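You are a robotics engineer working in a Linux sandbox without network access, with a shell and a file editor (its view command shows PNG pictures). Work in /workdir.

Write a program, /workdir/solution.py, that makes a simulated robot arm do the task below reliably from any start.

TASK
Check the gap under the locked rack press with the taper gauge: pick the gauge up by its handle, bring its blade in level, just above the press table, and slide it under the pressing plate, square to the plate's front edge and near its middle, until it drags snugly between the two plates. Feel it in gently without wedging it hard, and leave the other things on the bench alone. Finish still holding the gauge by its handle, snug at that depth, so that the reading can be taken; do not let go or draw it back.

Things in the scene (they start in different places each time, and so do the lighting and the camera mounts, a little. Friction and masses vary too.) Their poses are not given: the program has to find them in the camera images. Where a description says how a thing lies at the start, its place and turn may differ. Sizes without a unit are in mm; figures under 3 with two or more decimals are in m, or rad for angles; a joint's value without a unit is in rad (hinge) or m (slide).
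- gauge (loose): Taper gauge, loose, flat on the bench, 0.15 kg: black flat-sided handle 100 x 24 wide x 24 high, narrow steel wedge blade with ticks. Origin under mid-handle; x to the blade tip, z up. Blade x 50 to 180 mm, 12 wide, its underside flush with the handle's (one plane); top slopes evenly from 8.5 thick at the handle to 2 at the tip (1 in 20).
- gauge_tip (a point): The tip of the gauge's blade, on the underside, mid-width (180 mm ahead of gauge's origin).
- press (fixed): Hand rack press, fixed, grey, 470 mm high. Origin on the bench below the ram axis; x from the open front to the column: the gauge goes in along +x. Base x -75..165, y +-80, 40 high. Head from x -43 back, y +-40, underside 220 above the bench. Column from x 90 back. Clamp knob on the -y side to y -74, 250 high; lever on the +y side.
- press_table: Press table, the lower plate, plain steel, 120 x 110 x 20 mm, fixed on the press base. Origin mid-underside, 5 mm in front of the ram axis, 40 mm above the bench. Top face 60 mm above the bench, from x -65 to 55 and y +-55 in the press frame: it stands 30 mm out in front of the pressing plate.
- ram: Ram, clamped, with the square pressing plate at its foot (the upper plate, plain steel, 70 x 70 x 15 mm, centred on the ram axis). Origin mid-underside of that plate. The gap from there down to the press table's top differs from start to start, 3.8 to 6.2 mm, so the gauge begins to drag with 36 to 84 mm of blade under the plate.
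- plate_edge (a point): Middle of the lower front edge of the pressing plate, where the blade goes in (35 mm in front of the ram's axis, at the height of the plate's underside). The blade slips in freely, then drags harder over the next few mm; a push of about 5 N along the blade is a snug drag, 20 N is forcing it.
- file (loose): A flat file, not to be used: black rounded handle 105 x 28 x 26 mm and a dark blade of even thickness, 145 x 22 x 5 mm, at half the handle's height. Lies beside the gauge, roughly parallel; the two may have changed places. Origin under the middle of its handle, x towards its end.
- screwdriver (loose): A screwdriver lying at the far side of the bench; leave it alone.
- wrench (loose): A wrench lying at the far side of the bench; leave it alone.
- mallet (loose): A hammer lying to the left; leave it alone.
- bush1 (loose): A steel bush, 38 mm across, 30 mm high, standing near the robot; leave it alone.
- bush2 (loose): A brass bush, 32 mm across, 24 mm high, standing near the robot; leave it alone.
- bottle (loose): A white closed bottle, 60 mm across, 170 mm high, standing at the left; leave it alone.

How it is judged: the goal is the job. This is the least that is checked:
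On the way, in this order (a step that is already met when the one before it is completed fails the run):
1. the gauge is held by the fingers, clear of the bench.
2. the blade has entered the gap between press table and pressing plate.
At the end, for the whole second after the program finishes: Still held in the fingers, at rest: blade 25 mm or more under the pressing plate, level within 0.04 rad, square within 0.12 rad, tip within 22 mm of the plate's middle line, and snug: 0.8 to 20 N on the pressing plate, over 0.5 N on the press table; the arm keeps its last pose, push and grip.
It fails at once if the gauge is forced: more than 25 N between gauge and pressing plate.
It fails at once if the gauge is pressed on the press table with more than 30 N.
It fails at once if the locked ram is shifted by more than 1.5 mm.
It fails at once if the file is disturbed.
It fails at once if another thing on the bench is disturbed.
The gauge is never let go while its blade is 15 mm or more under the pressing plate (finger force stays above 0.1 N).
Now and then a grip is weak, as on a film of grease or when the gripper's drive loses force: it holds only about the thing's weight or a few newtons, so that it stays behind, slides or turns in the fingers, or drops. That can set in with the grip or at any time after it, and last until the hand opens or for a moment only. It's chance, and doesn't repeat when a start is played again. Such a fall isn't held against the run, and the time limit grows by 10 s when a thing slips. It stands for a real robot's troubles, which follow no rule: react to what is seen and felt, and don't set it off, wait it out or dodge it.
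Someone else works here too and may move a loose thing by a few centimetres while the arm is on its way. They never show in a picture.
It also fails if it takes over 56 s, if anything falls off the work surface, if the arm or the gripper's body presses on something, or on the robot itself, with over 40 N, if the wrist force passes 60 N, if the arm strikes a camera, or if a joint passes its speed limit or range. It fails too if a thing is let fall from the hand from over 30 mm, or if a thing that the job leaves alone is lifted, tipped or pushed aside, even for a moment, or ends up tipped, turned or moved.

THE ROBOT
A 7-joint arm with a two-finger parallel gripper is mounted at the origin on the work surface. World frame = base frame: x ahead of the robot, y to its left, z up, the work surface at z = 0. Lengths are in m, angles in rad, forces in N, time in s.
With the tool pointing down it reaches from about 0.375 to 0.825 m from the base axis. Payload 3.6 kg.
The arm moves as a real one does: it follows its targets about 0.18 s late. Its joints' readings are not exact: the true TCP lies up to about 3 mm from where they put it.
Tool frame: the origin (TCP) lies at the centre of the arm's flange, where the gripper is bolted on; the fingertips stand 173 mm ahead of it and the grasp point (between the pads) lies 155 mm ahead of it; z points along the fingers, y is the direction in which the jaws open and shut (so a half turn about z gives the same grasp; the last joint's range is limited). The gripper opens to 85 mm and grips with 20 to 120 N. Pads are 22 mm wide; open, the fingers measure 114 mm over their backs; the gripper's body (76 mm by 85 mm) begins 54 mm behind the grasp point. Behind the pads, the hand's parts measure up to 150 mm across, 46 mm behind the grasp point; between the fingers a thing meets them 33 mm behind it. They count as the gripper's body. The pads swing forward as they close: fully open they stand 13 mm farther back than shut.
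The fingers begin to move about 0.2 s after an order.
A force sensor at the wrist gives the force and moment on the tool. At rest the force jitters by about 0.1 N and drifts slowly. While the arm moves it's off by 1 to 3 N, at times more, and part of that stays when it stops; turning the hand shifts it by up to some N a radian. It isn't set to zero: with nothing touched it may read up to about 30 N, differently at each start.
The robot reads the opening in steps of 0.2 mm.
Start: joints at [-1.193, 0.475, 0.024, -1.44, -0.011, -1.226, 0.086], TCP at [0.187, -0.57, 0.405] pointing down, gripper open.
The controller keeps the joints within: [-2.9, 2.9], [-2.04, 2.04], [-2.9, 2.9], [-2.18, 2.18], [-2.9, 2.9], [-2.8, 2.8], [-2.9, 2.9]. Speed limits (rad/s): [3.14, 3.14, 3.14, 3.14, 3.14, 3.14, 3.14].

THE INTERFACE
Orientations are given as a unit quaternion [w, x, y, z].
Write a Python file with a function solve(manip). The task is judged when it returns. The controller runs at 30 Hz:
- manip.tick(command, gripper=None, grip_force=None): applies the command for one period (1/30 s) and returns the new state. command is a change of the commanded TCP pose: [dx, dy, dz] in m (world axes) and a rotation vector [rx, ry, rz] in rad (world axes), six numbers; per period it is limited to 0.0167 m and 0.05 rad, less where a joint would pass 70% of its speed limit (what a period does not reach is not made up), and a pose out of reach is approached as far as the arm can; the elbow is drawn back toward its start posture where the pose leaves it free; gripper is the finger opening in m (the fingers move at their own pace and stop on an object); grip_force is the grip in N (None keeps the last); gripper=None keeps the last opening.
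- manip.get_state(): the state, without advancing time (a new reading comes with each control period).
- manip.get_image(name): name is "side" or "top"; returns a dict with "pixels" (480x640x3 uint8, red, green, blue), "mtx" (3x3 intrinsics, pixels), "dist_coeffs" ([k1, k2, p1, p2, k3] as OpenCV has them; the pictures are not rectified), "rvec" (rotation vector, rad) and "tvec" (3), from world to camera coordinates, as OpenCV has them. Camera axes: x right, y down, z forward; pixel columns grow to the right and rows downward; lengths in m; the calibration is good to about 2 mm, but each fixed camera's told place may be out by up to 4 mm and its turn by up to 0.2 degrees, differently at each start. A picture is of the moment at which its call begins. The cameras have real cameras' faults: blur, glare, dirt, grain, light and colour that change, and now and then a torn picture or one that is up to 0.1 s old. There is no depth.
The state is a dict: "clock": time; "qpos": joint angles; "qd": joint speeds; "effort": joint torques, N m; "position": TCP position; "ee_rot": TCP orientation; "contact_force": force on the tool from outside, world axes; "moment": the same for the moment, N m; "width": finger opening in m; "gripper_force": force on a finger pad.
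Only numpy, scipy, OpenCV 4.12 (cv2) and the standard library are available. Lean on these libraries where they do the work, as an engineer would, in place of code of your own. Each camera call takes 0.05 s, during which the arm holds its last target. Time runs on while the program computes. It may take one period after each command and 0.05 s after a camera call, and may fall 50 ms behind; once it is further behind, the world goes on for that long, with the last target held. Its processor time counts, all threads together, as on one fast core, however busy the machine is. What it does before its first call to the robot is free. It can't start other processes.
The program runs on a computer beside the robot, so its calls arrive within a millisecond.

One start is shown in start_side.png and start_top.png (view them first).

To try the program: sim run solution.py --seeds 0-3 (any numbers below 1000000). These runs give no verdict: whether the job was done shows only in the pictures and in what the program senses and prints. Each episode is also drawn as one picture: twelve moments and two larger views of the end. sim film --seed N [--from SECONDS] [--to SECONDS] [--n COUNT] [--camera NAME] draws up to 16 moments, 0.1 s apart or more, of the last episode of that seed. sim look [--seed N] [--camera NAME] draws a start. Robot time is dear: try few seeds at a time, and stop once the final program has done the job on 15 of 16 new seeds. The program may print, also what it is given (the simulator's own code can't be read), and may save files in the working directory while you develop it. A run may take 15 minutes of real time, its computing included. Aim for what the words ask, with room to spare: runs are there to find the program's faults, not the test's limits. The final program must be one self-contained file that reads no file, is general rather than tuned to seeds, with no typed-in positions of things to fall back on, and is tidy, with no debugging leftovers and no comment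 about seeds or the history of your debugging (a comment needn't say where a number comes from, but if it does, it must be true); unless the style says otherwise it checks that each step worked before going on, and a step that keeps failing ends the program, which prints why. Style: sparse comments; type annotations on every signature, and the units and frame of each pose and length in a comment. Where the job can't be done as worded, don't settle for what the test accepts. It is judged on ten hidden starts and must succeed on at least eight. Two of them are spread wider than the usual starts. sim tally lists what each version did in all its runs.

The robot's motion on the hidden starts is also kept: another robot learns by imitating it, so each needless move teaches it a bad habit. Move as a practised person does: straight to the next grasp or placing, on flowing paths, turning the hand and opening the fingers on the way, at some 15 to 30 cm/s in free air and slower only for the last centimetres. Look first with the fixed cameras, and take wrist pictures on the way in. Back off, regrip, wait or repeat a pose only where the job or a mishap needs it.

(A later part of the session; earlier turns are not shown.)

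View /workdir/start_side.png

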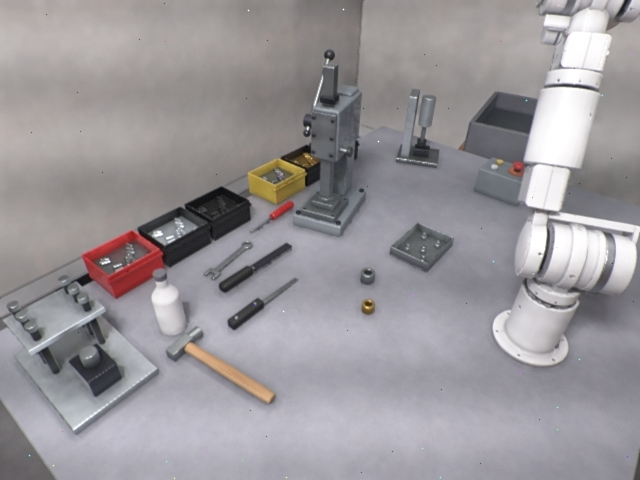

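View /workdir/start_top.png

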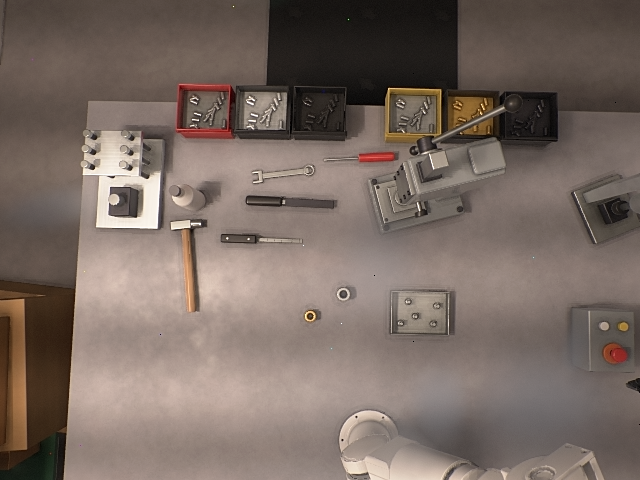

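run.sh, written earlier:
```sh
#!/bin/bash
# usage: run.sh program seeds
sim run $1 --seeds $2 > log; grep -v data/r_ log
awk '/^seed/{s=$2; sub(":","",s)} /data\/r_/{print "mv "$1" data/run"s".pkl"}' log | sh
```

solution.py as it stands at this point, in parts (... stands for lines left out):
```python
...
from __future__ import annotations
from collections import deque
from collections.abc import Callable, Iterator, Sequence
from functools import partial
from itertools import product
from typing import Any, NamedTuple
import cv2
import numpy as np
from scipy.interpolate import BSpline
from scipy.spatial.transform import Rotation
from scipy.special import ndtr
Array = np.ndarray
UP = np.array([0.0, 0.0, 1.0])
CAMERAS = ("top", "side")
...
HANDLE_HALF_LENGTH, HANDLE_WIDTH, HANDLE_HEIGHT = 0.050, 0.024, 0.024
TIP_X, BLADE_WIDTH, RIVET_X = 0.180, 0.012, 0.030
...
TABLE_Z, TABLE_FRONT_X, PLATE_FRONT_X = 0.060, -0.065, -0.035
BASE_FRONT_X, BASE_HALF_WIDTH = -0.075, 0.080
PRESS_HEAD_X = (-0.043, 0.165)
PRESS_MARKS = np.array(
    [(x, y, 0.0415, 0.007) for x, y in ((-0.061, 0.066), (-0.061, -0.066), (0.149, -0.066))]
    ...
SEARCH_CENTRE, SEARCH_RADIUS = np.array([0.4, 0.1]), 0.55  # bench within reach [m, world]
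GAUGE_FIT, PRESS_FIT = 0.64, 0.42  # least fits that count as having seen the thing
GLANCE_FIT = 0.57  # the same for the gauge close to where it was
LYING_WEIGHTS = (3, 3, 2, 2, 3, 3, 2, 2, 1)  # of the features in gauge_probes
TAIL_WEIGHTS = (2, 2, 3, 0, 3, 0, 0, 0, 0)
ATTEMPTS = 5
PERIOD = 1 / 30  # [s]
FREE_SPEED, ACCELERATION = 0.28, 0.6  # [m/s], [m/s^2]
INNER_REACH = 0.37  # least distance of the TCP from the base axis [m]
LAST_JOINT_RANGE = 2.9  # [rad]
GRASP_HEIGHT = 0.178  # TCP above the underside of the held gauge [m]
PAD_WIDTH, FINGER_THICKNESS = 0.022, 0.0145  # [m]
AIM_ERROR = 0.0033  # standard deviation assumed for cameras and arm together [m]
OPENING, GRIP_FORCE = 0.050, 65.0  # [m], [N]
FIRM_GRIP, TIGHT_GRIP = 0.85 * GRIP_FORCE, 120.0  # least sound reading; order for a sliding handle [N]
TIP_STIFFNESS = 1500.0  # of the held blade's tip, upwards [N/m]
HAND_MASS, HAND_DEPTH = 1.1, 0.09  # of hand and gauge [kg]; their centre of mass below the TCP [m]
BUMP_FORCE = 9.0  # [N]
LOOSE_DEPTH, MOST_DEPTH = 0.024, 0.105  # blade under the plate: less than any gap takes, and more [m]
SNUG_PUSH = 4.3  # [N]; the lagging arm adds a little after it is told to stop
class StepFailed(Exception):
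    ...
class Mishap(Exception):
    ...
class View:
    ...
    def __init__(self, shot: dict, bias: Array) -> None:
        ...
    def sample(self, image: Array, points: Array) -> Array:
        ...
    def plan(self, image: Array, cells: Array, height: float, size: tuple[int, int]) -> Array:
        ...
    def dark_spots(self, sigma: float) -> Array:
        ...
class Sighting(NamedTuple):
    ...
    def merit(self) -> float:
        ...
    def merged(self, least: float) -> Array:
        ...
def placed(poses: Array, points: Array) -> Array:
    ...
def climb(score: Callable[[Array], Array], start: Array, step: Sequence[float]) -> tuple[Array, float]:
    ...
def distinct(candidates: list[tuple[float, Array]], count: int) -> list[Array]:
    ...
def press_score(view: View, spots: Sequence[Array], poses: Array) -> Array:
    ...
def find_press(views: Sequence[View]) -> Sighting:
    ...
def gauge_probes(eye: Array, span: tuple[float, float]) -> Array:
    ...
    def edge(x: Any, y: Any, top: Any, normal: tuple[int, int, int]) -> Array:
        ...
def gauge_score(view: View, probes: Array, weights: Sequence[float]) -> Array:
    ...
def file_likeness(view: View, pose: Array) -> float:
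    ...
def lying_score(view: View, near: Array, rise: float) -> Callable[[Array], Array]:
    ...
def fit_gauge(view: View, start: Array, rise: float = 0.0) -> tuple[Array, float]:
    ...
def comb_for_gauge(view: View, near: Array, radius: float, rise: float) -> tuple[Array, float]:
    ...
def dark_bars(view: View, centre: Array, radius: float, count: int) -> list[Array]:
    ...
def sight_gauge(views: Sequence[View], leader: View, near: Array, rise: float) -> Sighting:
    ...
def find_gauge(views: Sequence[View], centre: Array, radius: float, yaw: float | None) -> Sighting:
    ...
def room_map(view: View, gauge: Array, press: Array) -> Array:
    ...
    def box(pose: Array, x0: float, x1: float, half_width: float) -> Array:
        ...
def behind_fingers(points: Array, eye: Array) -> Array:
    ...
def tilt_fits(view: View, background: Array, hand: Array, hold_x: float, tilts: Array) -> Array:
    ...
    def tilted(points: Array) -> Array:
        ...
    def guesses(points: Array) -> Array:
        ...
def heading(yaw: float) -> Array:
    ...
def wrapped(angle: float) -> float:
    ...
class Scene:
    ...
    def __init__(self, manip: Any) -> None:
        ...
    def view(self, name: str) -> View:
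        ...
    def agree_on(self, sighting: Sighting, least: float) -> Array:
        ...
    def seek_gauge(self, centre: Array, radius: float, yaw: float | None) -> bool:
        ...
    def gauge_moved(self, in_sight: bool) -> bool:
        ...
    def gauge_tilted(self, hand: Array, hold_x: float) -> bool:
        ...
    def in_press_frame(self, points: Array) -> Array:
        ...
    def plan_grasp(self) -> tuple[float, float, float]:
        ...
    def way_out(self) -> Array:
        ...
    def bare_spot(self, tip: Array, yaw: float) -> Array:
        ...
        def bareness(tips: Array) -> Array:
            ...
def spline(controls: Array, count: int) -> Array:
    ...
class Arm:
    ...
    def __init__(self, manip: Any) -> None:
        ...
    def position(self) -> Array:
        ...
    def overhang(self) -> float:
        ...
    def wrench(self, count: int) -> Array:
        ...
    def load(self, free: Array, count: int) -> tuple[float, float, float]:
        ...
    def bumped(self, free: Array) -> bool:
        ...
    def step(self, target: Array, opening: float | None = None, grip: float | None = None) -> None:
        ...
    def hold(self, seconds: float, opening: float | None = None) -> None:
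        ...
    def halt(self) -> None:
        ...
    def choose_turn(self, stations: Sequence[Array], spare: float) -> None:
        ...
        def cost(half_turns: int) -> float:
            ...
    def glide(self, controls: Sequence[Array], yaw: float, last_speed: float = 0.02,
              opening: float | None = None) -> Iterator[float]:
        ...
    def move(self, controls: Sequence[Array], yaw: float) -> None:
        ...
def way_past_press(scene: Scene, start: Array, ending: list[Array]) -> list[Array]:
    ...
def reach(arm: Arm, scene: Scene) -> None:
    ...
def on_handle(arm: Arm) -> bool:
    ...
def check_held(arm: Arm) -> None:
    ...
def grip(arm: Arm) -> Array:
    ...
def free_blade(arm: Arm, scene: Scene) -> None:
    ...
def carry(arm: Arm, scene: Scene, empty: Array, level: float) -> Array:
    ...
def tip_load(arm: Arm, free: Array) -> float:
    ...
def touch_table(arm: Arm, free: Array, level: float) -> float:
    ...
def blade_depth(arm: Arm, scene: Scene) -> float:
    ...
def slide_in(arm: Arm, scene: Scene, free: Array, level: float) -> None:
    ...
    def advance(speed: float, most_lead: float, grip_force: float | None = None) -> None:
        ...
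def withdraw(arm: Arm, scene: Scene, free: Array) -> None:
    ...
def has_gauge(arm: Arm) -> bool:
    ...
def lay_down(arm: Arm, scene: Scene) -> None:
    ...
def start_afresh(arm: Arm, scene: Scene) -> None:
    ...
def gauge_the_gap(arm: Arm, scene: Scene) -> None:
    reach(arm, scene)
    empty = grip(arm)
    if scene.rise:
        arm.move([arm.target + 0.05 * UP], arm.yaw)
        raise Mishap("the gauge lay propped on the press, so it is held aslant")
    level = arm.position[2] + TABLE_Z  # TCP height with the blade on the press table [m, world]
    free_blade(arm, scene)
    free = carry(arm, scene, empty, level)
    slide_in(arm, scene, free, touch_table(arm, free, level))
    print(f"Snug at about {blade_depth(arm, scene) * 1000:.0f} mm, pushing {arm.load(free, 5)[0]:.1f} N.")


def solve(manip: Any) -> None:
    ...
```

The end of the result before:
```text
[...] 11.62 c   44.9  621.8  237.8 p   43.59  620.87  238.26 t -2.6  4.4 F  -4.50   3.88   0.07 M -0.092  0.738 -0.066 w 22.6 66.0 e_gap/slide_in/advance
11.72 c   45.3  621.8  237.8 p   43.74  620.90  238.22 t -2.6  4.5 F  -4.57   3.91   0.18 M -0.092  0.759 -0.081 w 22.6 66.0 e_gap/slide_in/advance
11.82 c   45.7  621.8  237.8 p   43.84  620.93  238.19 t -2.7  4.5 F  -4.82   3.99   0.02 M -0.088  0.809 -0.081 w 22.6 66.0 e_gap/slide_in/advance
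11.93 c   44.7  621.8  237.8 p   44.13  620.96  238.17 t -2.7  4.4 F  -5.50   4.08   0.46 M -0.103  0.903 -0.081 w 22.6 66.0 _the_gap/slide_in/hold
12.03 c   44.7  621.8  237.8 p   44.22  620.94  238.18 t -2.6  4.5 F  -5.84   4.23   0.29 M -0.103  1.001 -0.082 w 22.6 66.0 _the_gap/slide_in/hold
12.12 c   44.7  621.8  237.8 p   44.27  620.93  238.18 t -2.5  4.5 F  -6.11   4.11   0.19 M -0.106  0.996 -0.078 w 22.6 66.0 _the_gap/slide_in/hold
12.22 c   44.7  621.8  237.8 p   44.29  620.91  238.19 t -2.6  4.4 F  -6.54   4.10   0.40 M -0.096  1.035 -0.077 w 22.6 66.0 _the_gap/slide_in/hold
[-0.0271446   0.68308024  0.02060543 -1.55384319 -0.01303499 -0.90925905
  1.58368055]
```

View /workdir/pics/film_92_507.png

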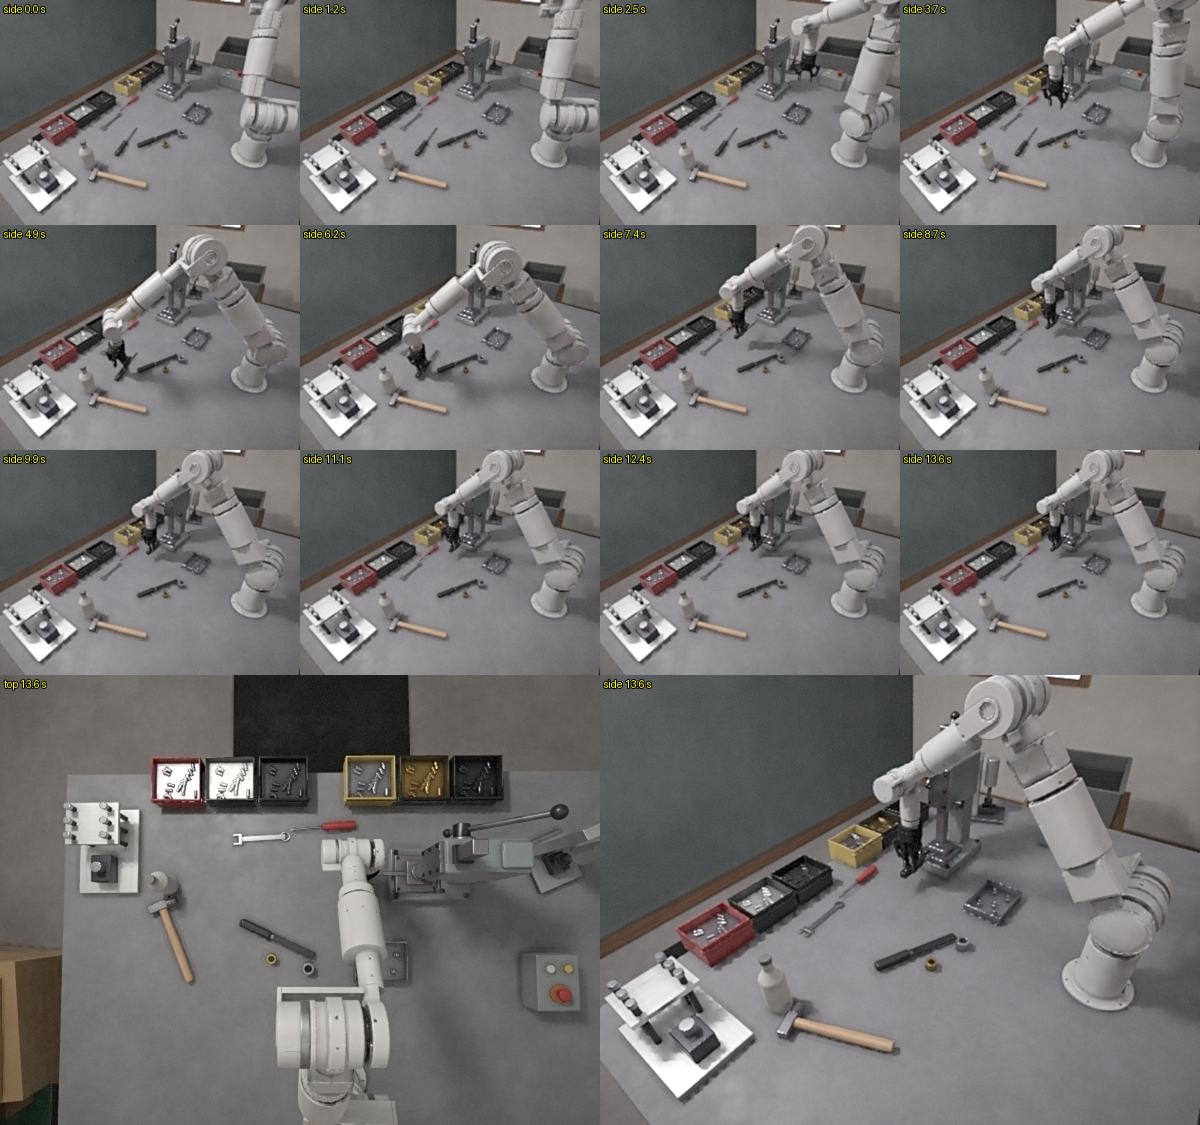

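```bash
cd /workdir && sed -i 's/if likeness > 0.9:/if likeness > 0.85:/' work.py && python3 - <<'E'
import pickle
from work import *
L,I=pickle.load(open("data/run507.pkl","rb"))
V=[View(I[k][2],np.zeros(3)) for k in (0,1)]
p=find_press(V);g=find_gauge(V,SEARCH_CENTRE,SEARCH_RADIUS,None);print(p,g)
print([np.round(l['position'],4) for l in L if 'grip' in l['fn']][-1],L[-1]['position'])
T=[]
for v,pose in zip(V,p.poses):
    pr=lambda P:cv2.perspectiveTransform(placed(pose[None],np.array(P)),v.matrix)[0]
    c=(pr([[.03,0,.15]])[0]-(80,80)).astype(int)
    a=np.uint8((np.exp(v.image)-15).clip(0,170)*1.5);a=cv2.cvtColor(cv2.resize(a[c[1]:c[1]+160,c[0]:c[0]+160],None,fx=5,fy=5,interpolation=cv2.INTER_CUBIC),cv2.COLOR_GRAY2BGR)
    for q in pr(PRESS_MARKS[:,:3]): cv2.circle(a,tuple(np.int32((q-c+.5)*5).tolist()),3,(0,0,255),-1)
    cv2.polylines(a,[np.int32((pr([[-.065,-.055,.06],[-.065,.055,.06],[.055,.055,.06],[.055,-.055,.06]])-c+.5)*5),np.int32((pr([[-.035,-.035,.064],[-.035,.035,.064]])-c+.5)*5)],True,(0,255,0))
    T.append(a)
cv2.imwrite('a.png',np.hstack(T))
E
cat work.py logtail.py > dev.py; echo "ATTEMPTS=2" >> dev.py; ./run.sh dev.py 501; sim tally | tail -1
```

View /workdir/a.png

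```text
Sighting(poses=array([[ 0.618     , -0.2326    , -1.58959265],
       [ 0.6186    , -0.241     , -1.58159265]]), fits=array([0.56418496, 0.53431118]), rise=0.0) Sighting(poses=array([[ 0.5366871 ,  0.3630411 , -1.32899694],
       [ 0.5390871 ,  0.3555411 , -1.34899694]]), fits=array([0.84773147, 0.93075722]), rise=0.0)
[0.5345 0.3626 0.178 ] [ 0.62013449 -0.05398577  0.23818325]
seed 501: ran (14.77 s, 0.28 s of it while the program computed)
  peaks (forces smoothed over 0.04 s; joint_speed as a share of its limit): {'wrist_N': 7.59, 'joint_speed': 0.34}
  printed:
    press [0.62 0.47] [ 0.67  -0.054 -1.548]
    seek [ 0.594  0.229 -2.022] [0.94 0.38]
    grasp [ 0.  0. 50.] room 33
    room 0.216 0.415
    track [0. 0. 0.] 1.0
    glance side [0. 0. 0.] 1.0
    track [0. 0. 0.] 1.0
    glance side [0. 0. 0.] 1.0
    blade room 41
      t 6.17 due True hang 0.035 tilt -0.08
      t 6.46 due True hang 0.026 tilt -0.5
    touch -0.33
    Snug at about 81 mm, pushing 6.0 N.
    lift -2.08
seed 501 drawn, picture: /workdir/pics/film_93_501.png
1 run
version 31, dev.py: 1 runs, on seeds 501; peak wrist force 8 N, highest fall 0 mm, largest shift of a thing to be left alone 0 mm
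```

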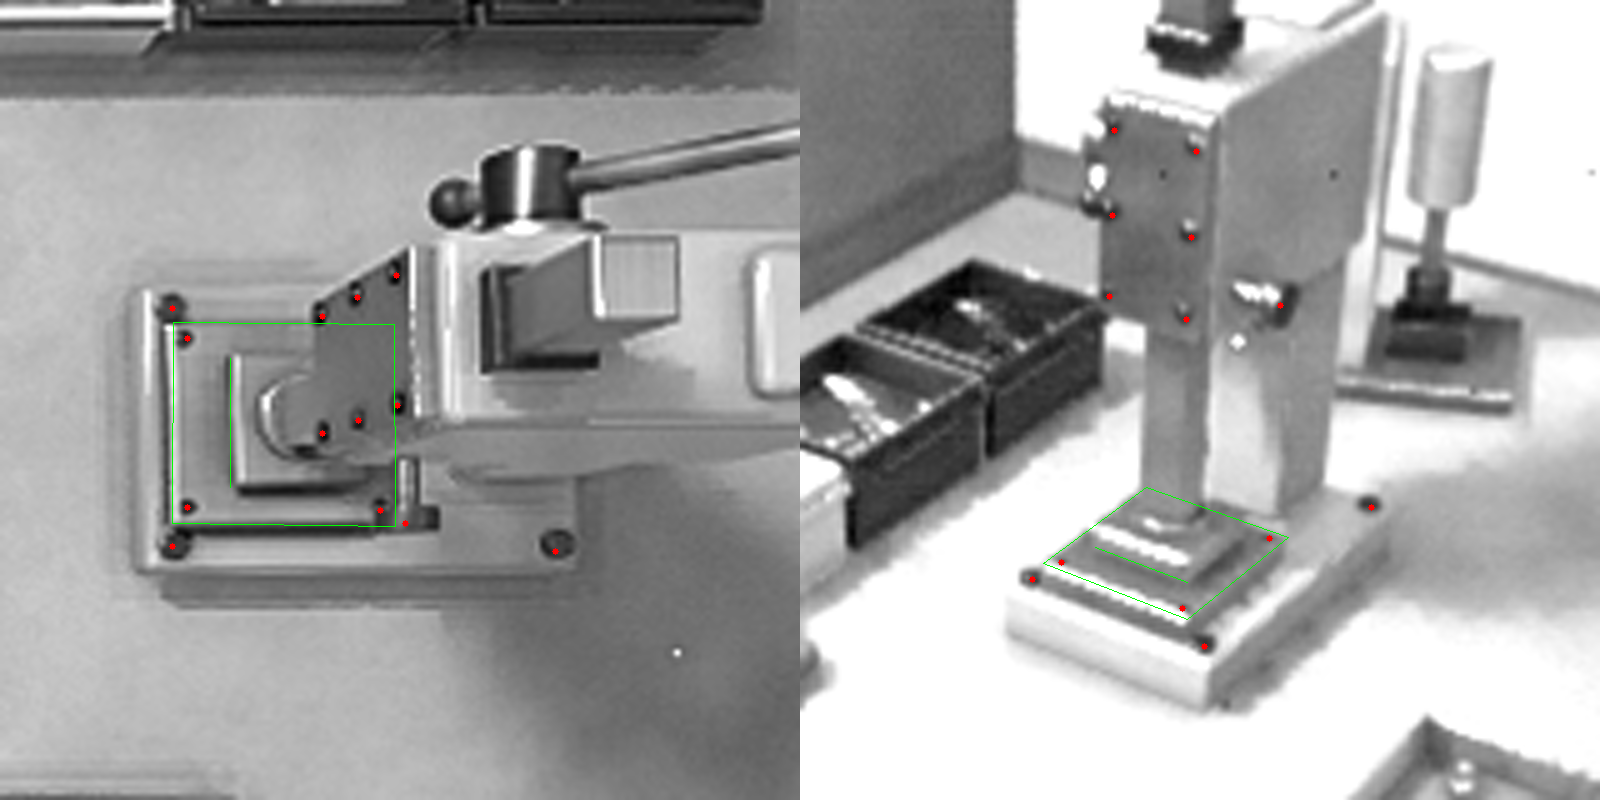

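```bash
cd /workdir && python3 - <<'E'
s=open('work.py').read()
a="""    empty = grip(arm)
"""
assert s.count(a)==1
s=s.replace(a,a+"""    arm.hold_x = float((arm.position - (*scene.gauge[:2], 0)) @ heading(scene.gauge[2]))
""")
s=s.replace("self.last_seen = {name: (View(shot, self.bias[name]), self.gauge) for name, shot in shots.items()}","self.last_seen = {name: (View(shots[name], self.bias[name]), self.gauge) for name in CAMERAS}")
open('work.py','w').write(s)
E
grep -v '#DBG' work.py > solution.py && sim run solution.py --seeds 600-607 | grep -v drawn; sim tally | tail -1
```

```text
seed 600: ran (14.97 s, 0.28 s of it while the program computed)
  peaks (forces smoothed over 0.04 s; joint_speed as a share of its limit): {'wrist_N': 6.92, 'joint_speed': 0.42}
  printed:
    Snug at about 76 mm, pushing 6.4 N.
seed 601: ran (14.92 s, 0.32 s of it while the program computed)
  peaks (forces smoothed over 0.04 s; joint_speed as a share of its limit): {'wrist_N': 6.33, 'joint_speed': 0.34}
  printed:
    Snug at about 81 mm, pushing 5.7 N.
seed 602: ran (12.17 s, 0.27 s of it while the program computed)
  peaks (forces smoothed over 0.04 s; joint_speed as a share of its limit): {'wrist_N': 6.2, 'joint_speed': 0.32}
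  printed:
    Snug at about 36 mm, pushing 5.8 N.
seed 603: ran (13.05 s, 0.28 s of it while the program computed)
  peaks (forces smoothed over 0.04 s; joint_speed as a share of its limit): {'wrist_N': 6.75, 'joint_speed': 0.27}
  printed:
    Snug at about 38 mm, pushing 6.0 N.
seed 604: ran (15.01 s, 0.28 s of it while the program computed)
  peaks (forces smoothed over 0.04 s; joint_speed as a share of its limit): {'wrist_N': 6.68, 'joint_speed': 0.33}; upsets: ['gauge was moved 19 mm at 4.0 s']
  printed:
    Snug at about 80 mm, pushing 6.1 N.
seed 605: ran (13.2 s, 0.3 s of it while the program computed)
  peaks (forces smoothed over 0.04 s; joint_speed as a share of its limit): {'wrist_N': 6.44, 'joint_speed': 0.29}
  printed:
    Snug at about 51 mm, pushing 6.0 N.
seed 606: ran (13.32 s, 0.28 s of it while the program computed)
  peaks (forces smoothed over 0.04 s; joint_speed as a share of its limit): {'wrist_N': 7.2, 'joint_speed': 0.3}; upsets: ['gauge was moved 31 mm at 3.7 s']
  printed:
    Snug at about 42 mm, pushing 6.5 N.
seed 607: ran (13.6 s, 0.33 s of it while the program computed)
  peaks (forces smoothed over 0.04 s; joint_speed as a share of its limit): {'wrist_N': 6.99, 'joint_speed': 0.31}; upsets: ['gauge was moved 21 mm at 3.3 s']
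  printed:
    Snug at about 51 mm, pushing 6.1 N.
8 run
version 32, solution.py as it stands: 8 runs, on seeds 600-607; peak wrist force 7 N, highest fall 0 mm, largest shift of a thing to be left alone 0 mm
```

```bash
cd /workdir && sim run solution.py --seeds 608-615 | grep -v drawn; sim tally | tail -1; python3 - <<'E'
import cv2,glob,numpy as np
T=[]
for s in range(600,616):
    a=cv2.imread(glob.glob(f'pics/film_*_{s}.png')[0])
    b=cv2.resize(np.hstack([a[790:960,260:450],a[780:950,820:1010]]),None,fx=1.3,fy=1.3,interpolation=cv2.INTER_CUBIC);cv2.putText(b,str(s),(3,15),0,.5,(0,255,255),1);T.append(b)
cv2.imwrite('a.png',np.vstack([np.hstack(T[i:i+4]) for i in range(0,16,4)]))
E
```

View /workdir/a.png

```text
seed 608: ran (16.43 s, 0.28 s of it while the program computed)
  peaks (forces smoothed over 0.04 s; joint_speed as a share of its limit): {'wrist_N': 8.06, 'joint_speed': 0.23}; upsets: ['gauge was moved 16 mm at 3.5 s']
  printed:
    Snug at about 84 mm, pushing 5.1 N.
seed 609: ran (15.72 s, 0.28 s of it while the program computed)
  peaks (forces smoothed over 0.04 s; joint_speed as a share of its limit): {'wrist_N': 6.3, 'joint_speed': 0.29}; upsets: ['gauge was moved 28 mm at 3.7 s']
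  printed:
    Snug at about 72 mm, pushing 5.8 N.
seed 610: ran (12.62 s, 0.28 s of it while the program computed)
  peaks (forces smoothed over 0.04 s; joint_speed as a share of its limit): {'wrist_N': 7.41, 'joint_speed': 0.31}
  printed:
    Snug at about 44 mm, pushing 6.9 N.
seed 611: ran (16.88 s, 0.35 s of it while the program computed)
  peaks (forces smoothed over 0.04 s; joint_speed as a share of its limit): {'wrist_N': 5.9, 'joint_speed': 0.28}
  printed:
    Mishap at 6.1 s: the grip gave way.
    Snug at about 63 mm, pushing 6.3 N.
seed 612: ran (13.93 s, 0.27 s of it while the program computed)
  peaks (forces smoothed over 0.04 s; joint_speed as a share of its limit): {'wrist_N': 5.84, 'joint_speed': 0.27}
  printed:
    Snug at about 62 mm, pushing 5.3 N.
seed 613: ran (14.24 s, 0.31 s of it while the program computed)
  peaks (forces smoothed over 0.04 s; joint_speed as a share of its limit): {'wrist_N': 7.09, 'joint_speed': 0.29}
  printed:
    Snug at about 66 mm, pushing 5.7 N.
seed 614: ran (13.87 s, 0.28 s of it while the program computed)
  peaks (forces smoothed over 0.04 s; joint_speed as a share of its limit): {'wrist_N': 6.05, 'joint_speed': 0.28}
  printed:
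    Snug at about 48 mm, pushing 5.5 N.
seed 615: ran (14.02 s, 0.29 s of it while the program computed)
  peaks (forces smoothed over 0.04 s; joint_speed as a share of its limit): {'wrist_N': 7.83, 'joint_speed': 0.32}; upsets: ['gauge was moved 25 mm at 3.6 s']
  printed:
    Snug at about 55 mm, pushing 6.5 N.
8 run
version 32, solution.py as it stands: 16 runs, on seeds 600-615; peak wrist force 8 N, highest fall 0 mm, largest shift of a thing to be left alone 0 mm
```

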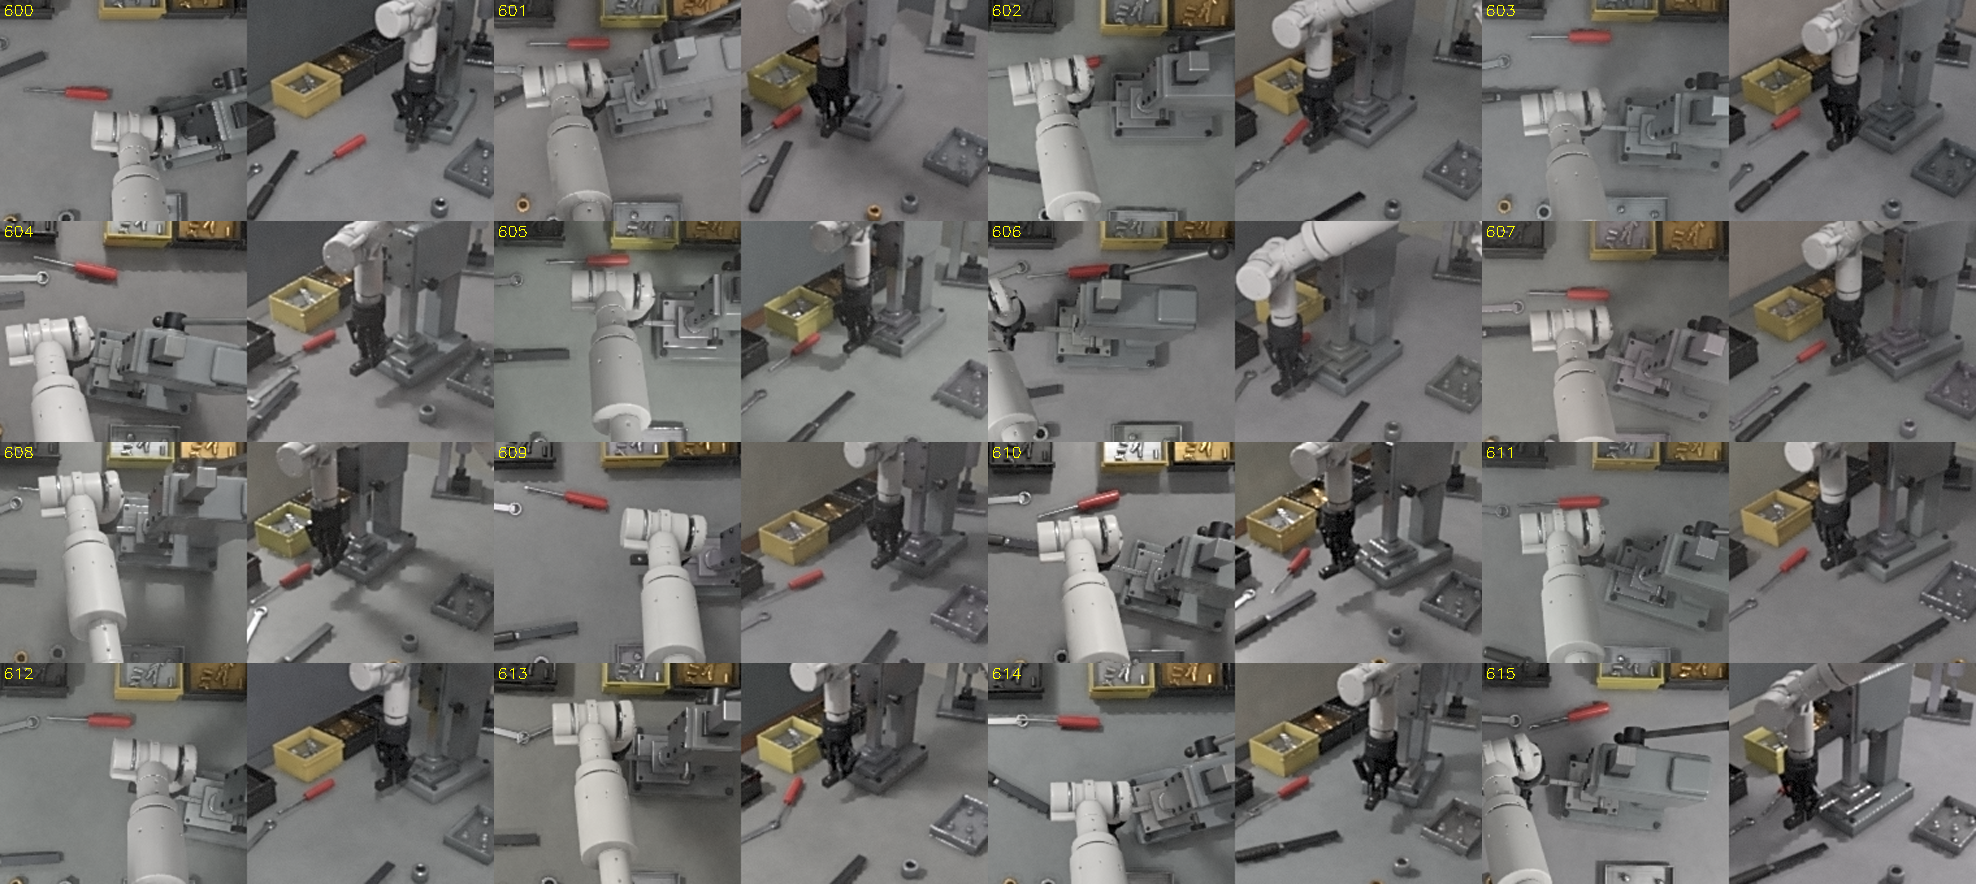

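```bash
cd /workdir && python3 - <<'E'
import ast,re,builtins
src=open('solution.py').read();t=ast.parse(src)
print([n.name for n in ast.walk(t) if isinstance(n,ast.FunctionDef) and (n.returns is None or any(a.annotation is None and a.arg!='self' for a in n.args.args))])
names={n.id for n in ast.walk(t) if isinstance(n,ast.Name)}|{n.name for n in ast.walk(t) if isinstance(n,(ast.FunctionDef,ast.ClassDef))}
print([n for n in names if len(re.findall(r'\b'+n+r'\b',src))<2 and not hasattr(builtins,n)])
E
grep -n "print\|open(\|seed\|DBG" solution.py; sim tally | cut -c1-190
```

```text
[]
['solve']
888:    print(f"Snug at about {blade_depth(arm, scene) * 1000:.0f} mm, pushing {arm.load(free, 5)[0]:.1f} N.")
902:                print(f"Mishap at {arm.state['clock']:.1f} s: {mishap}.")
906:        print(f"Giving up: {failure}.")
versions 1-20: 58 runs
version 21, solution.py: 9 runs, on seeds 200,300-307; peak wrist force 28 N, highest fall 1 mm, largest shift of a thing to be left alone 7 mm
version 22, dev.py: 1 runs, on seeds 302; peak wrist force 28 N, highest fall 0 mm, largest shift of a thing to be left alone 11 mm
version 23, dev.py: 2 runs, on seeds 11,302; peak wrist force 8 N, highest fall 0 mm, largest shift of a thing to be left alone 0 mm
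version 24, dev.py: 1 runs, on seeds 22; peak wrist force 17 N, highest fall 50 mm, largest shift of a thing to be left alone 0 mm
version 25, dev.py: 1 runs, on seeds 18; peak wrist force 8 N, highest fall 0 mm, largest shift of a thing to be left alone 0 mm
version 26, solution.py: 8 runs, on seeds 400-407; peak wrist force 17 N, highest fall 5 mm, largest shift of a thing to be left alone 116 mm
version 27, dev.py: 1 runs, on seeds 401; peak wrist force 8 N, highest fall 0 mm, largest shift of a thing to be left alone 0 mm
version 28, dev.py: 1 runs, on seeds 401; peak wrist force 6 N, highest fall 0 mm, largest shift of a thing to be left alone 0 mm
version 29, solution.py: 8 runs, on seeds 500-507; peak wrist force 9 N, highest fall 0 mm, largest shift of a thing to be left alone 0 mm
version 30, dev.py: 2 runs, on seeds 501,507; peak wrist force 6 N, highest fall 0 mm, largest shift of a thing to be left alone 0 mm
version 31, dev.py: 1 runs, on seeds 501; peak wrist force 8 N, highest fall 0 mm, largest shift of a thing to be left alone 0 mm
version 32, solution.py as it stands: 16 runs, on seeds 600-615; peak wrist force 8 N, highest fall 0 mm, largest shift of a thing to be left alone 0 mm
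```

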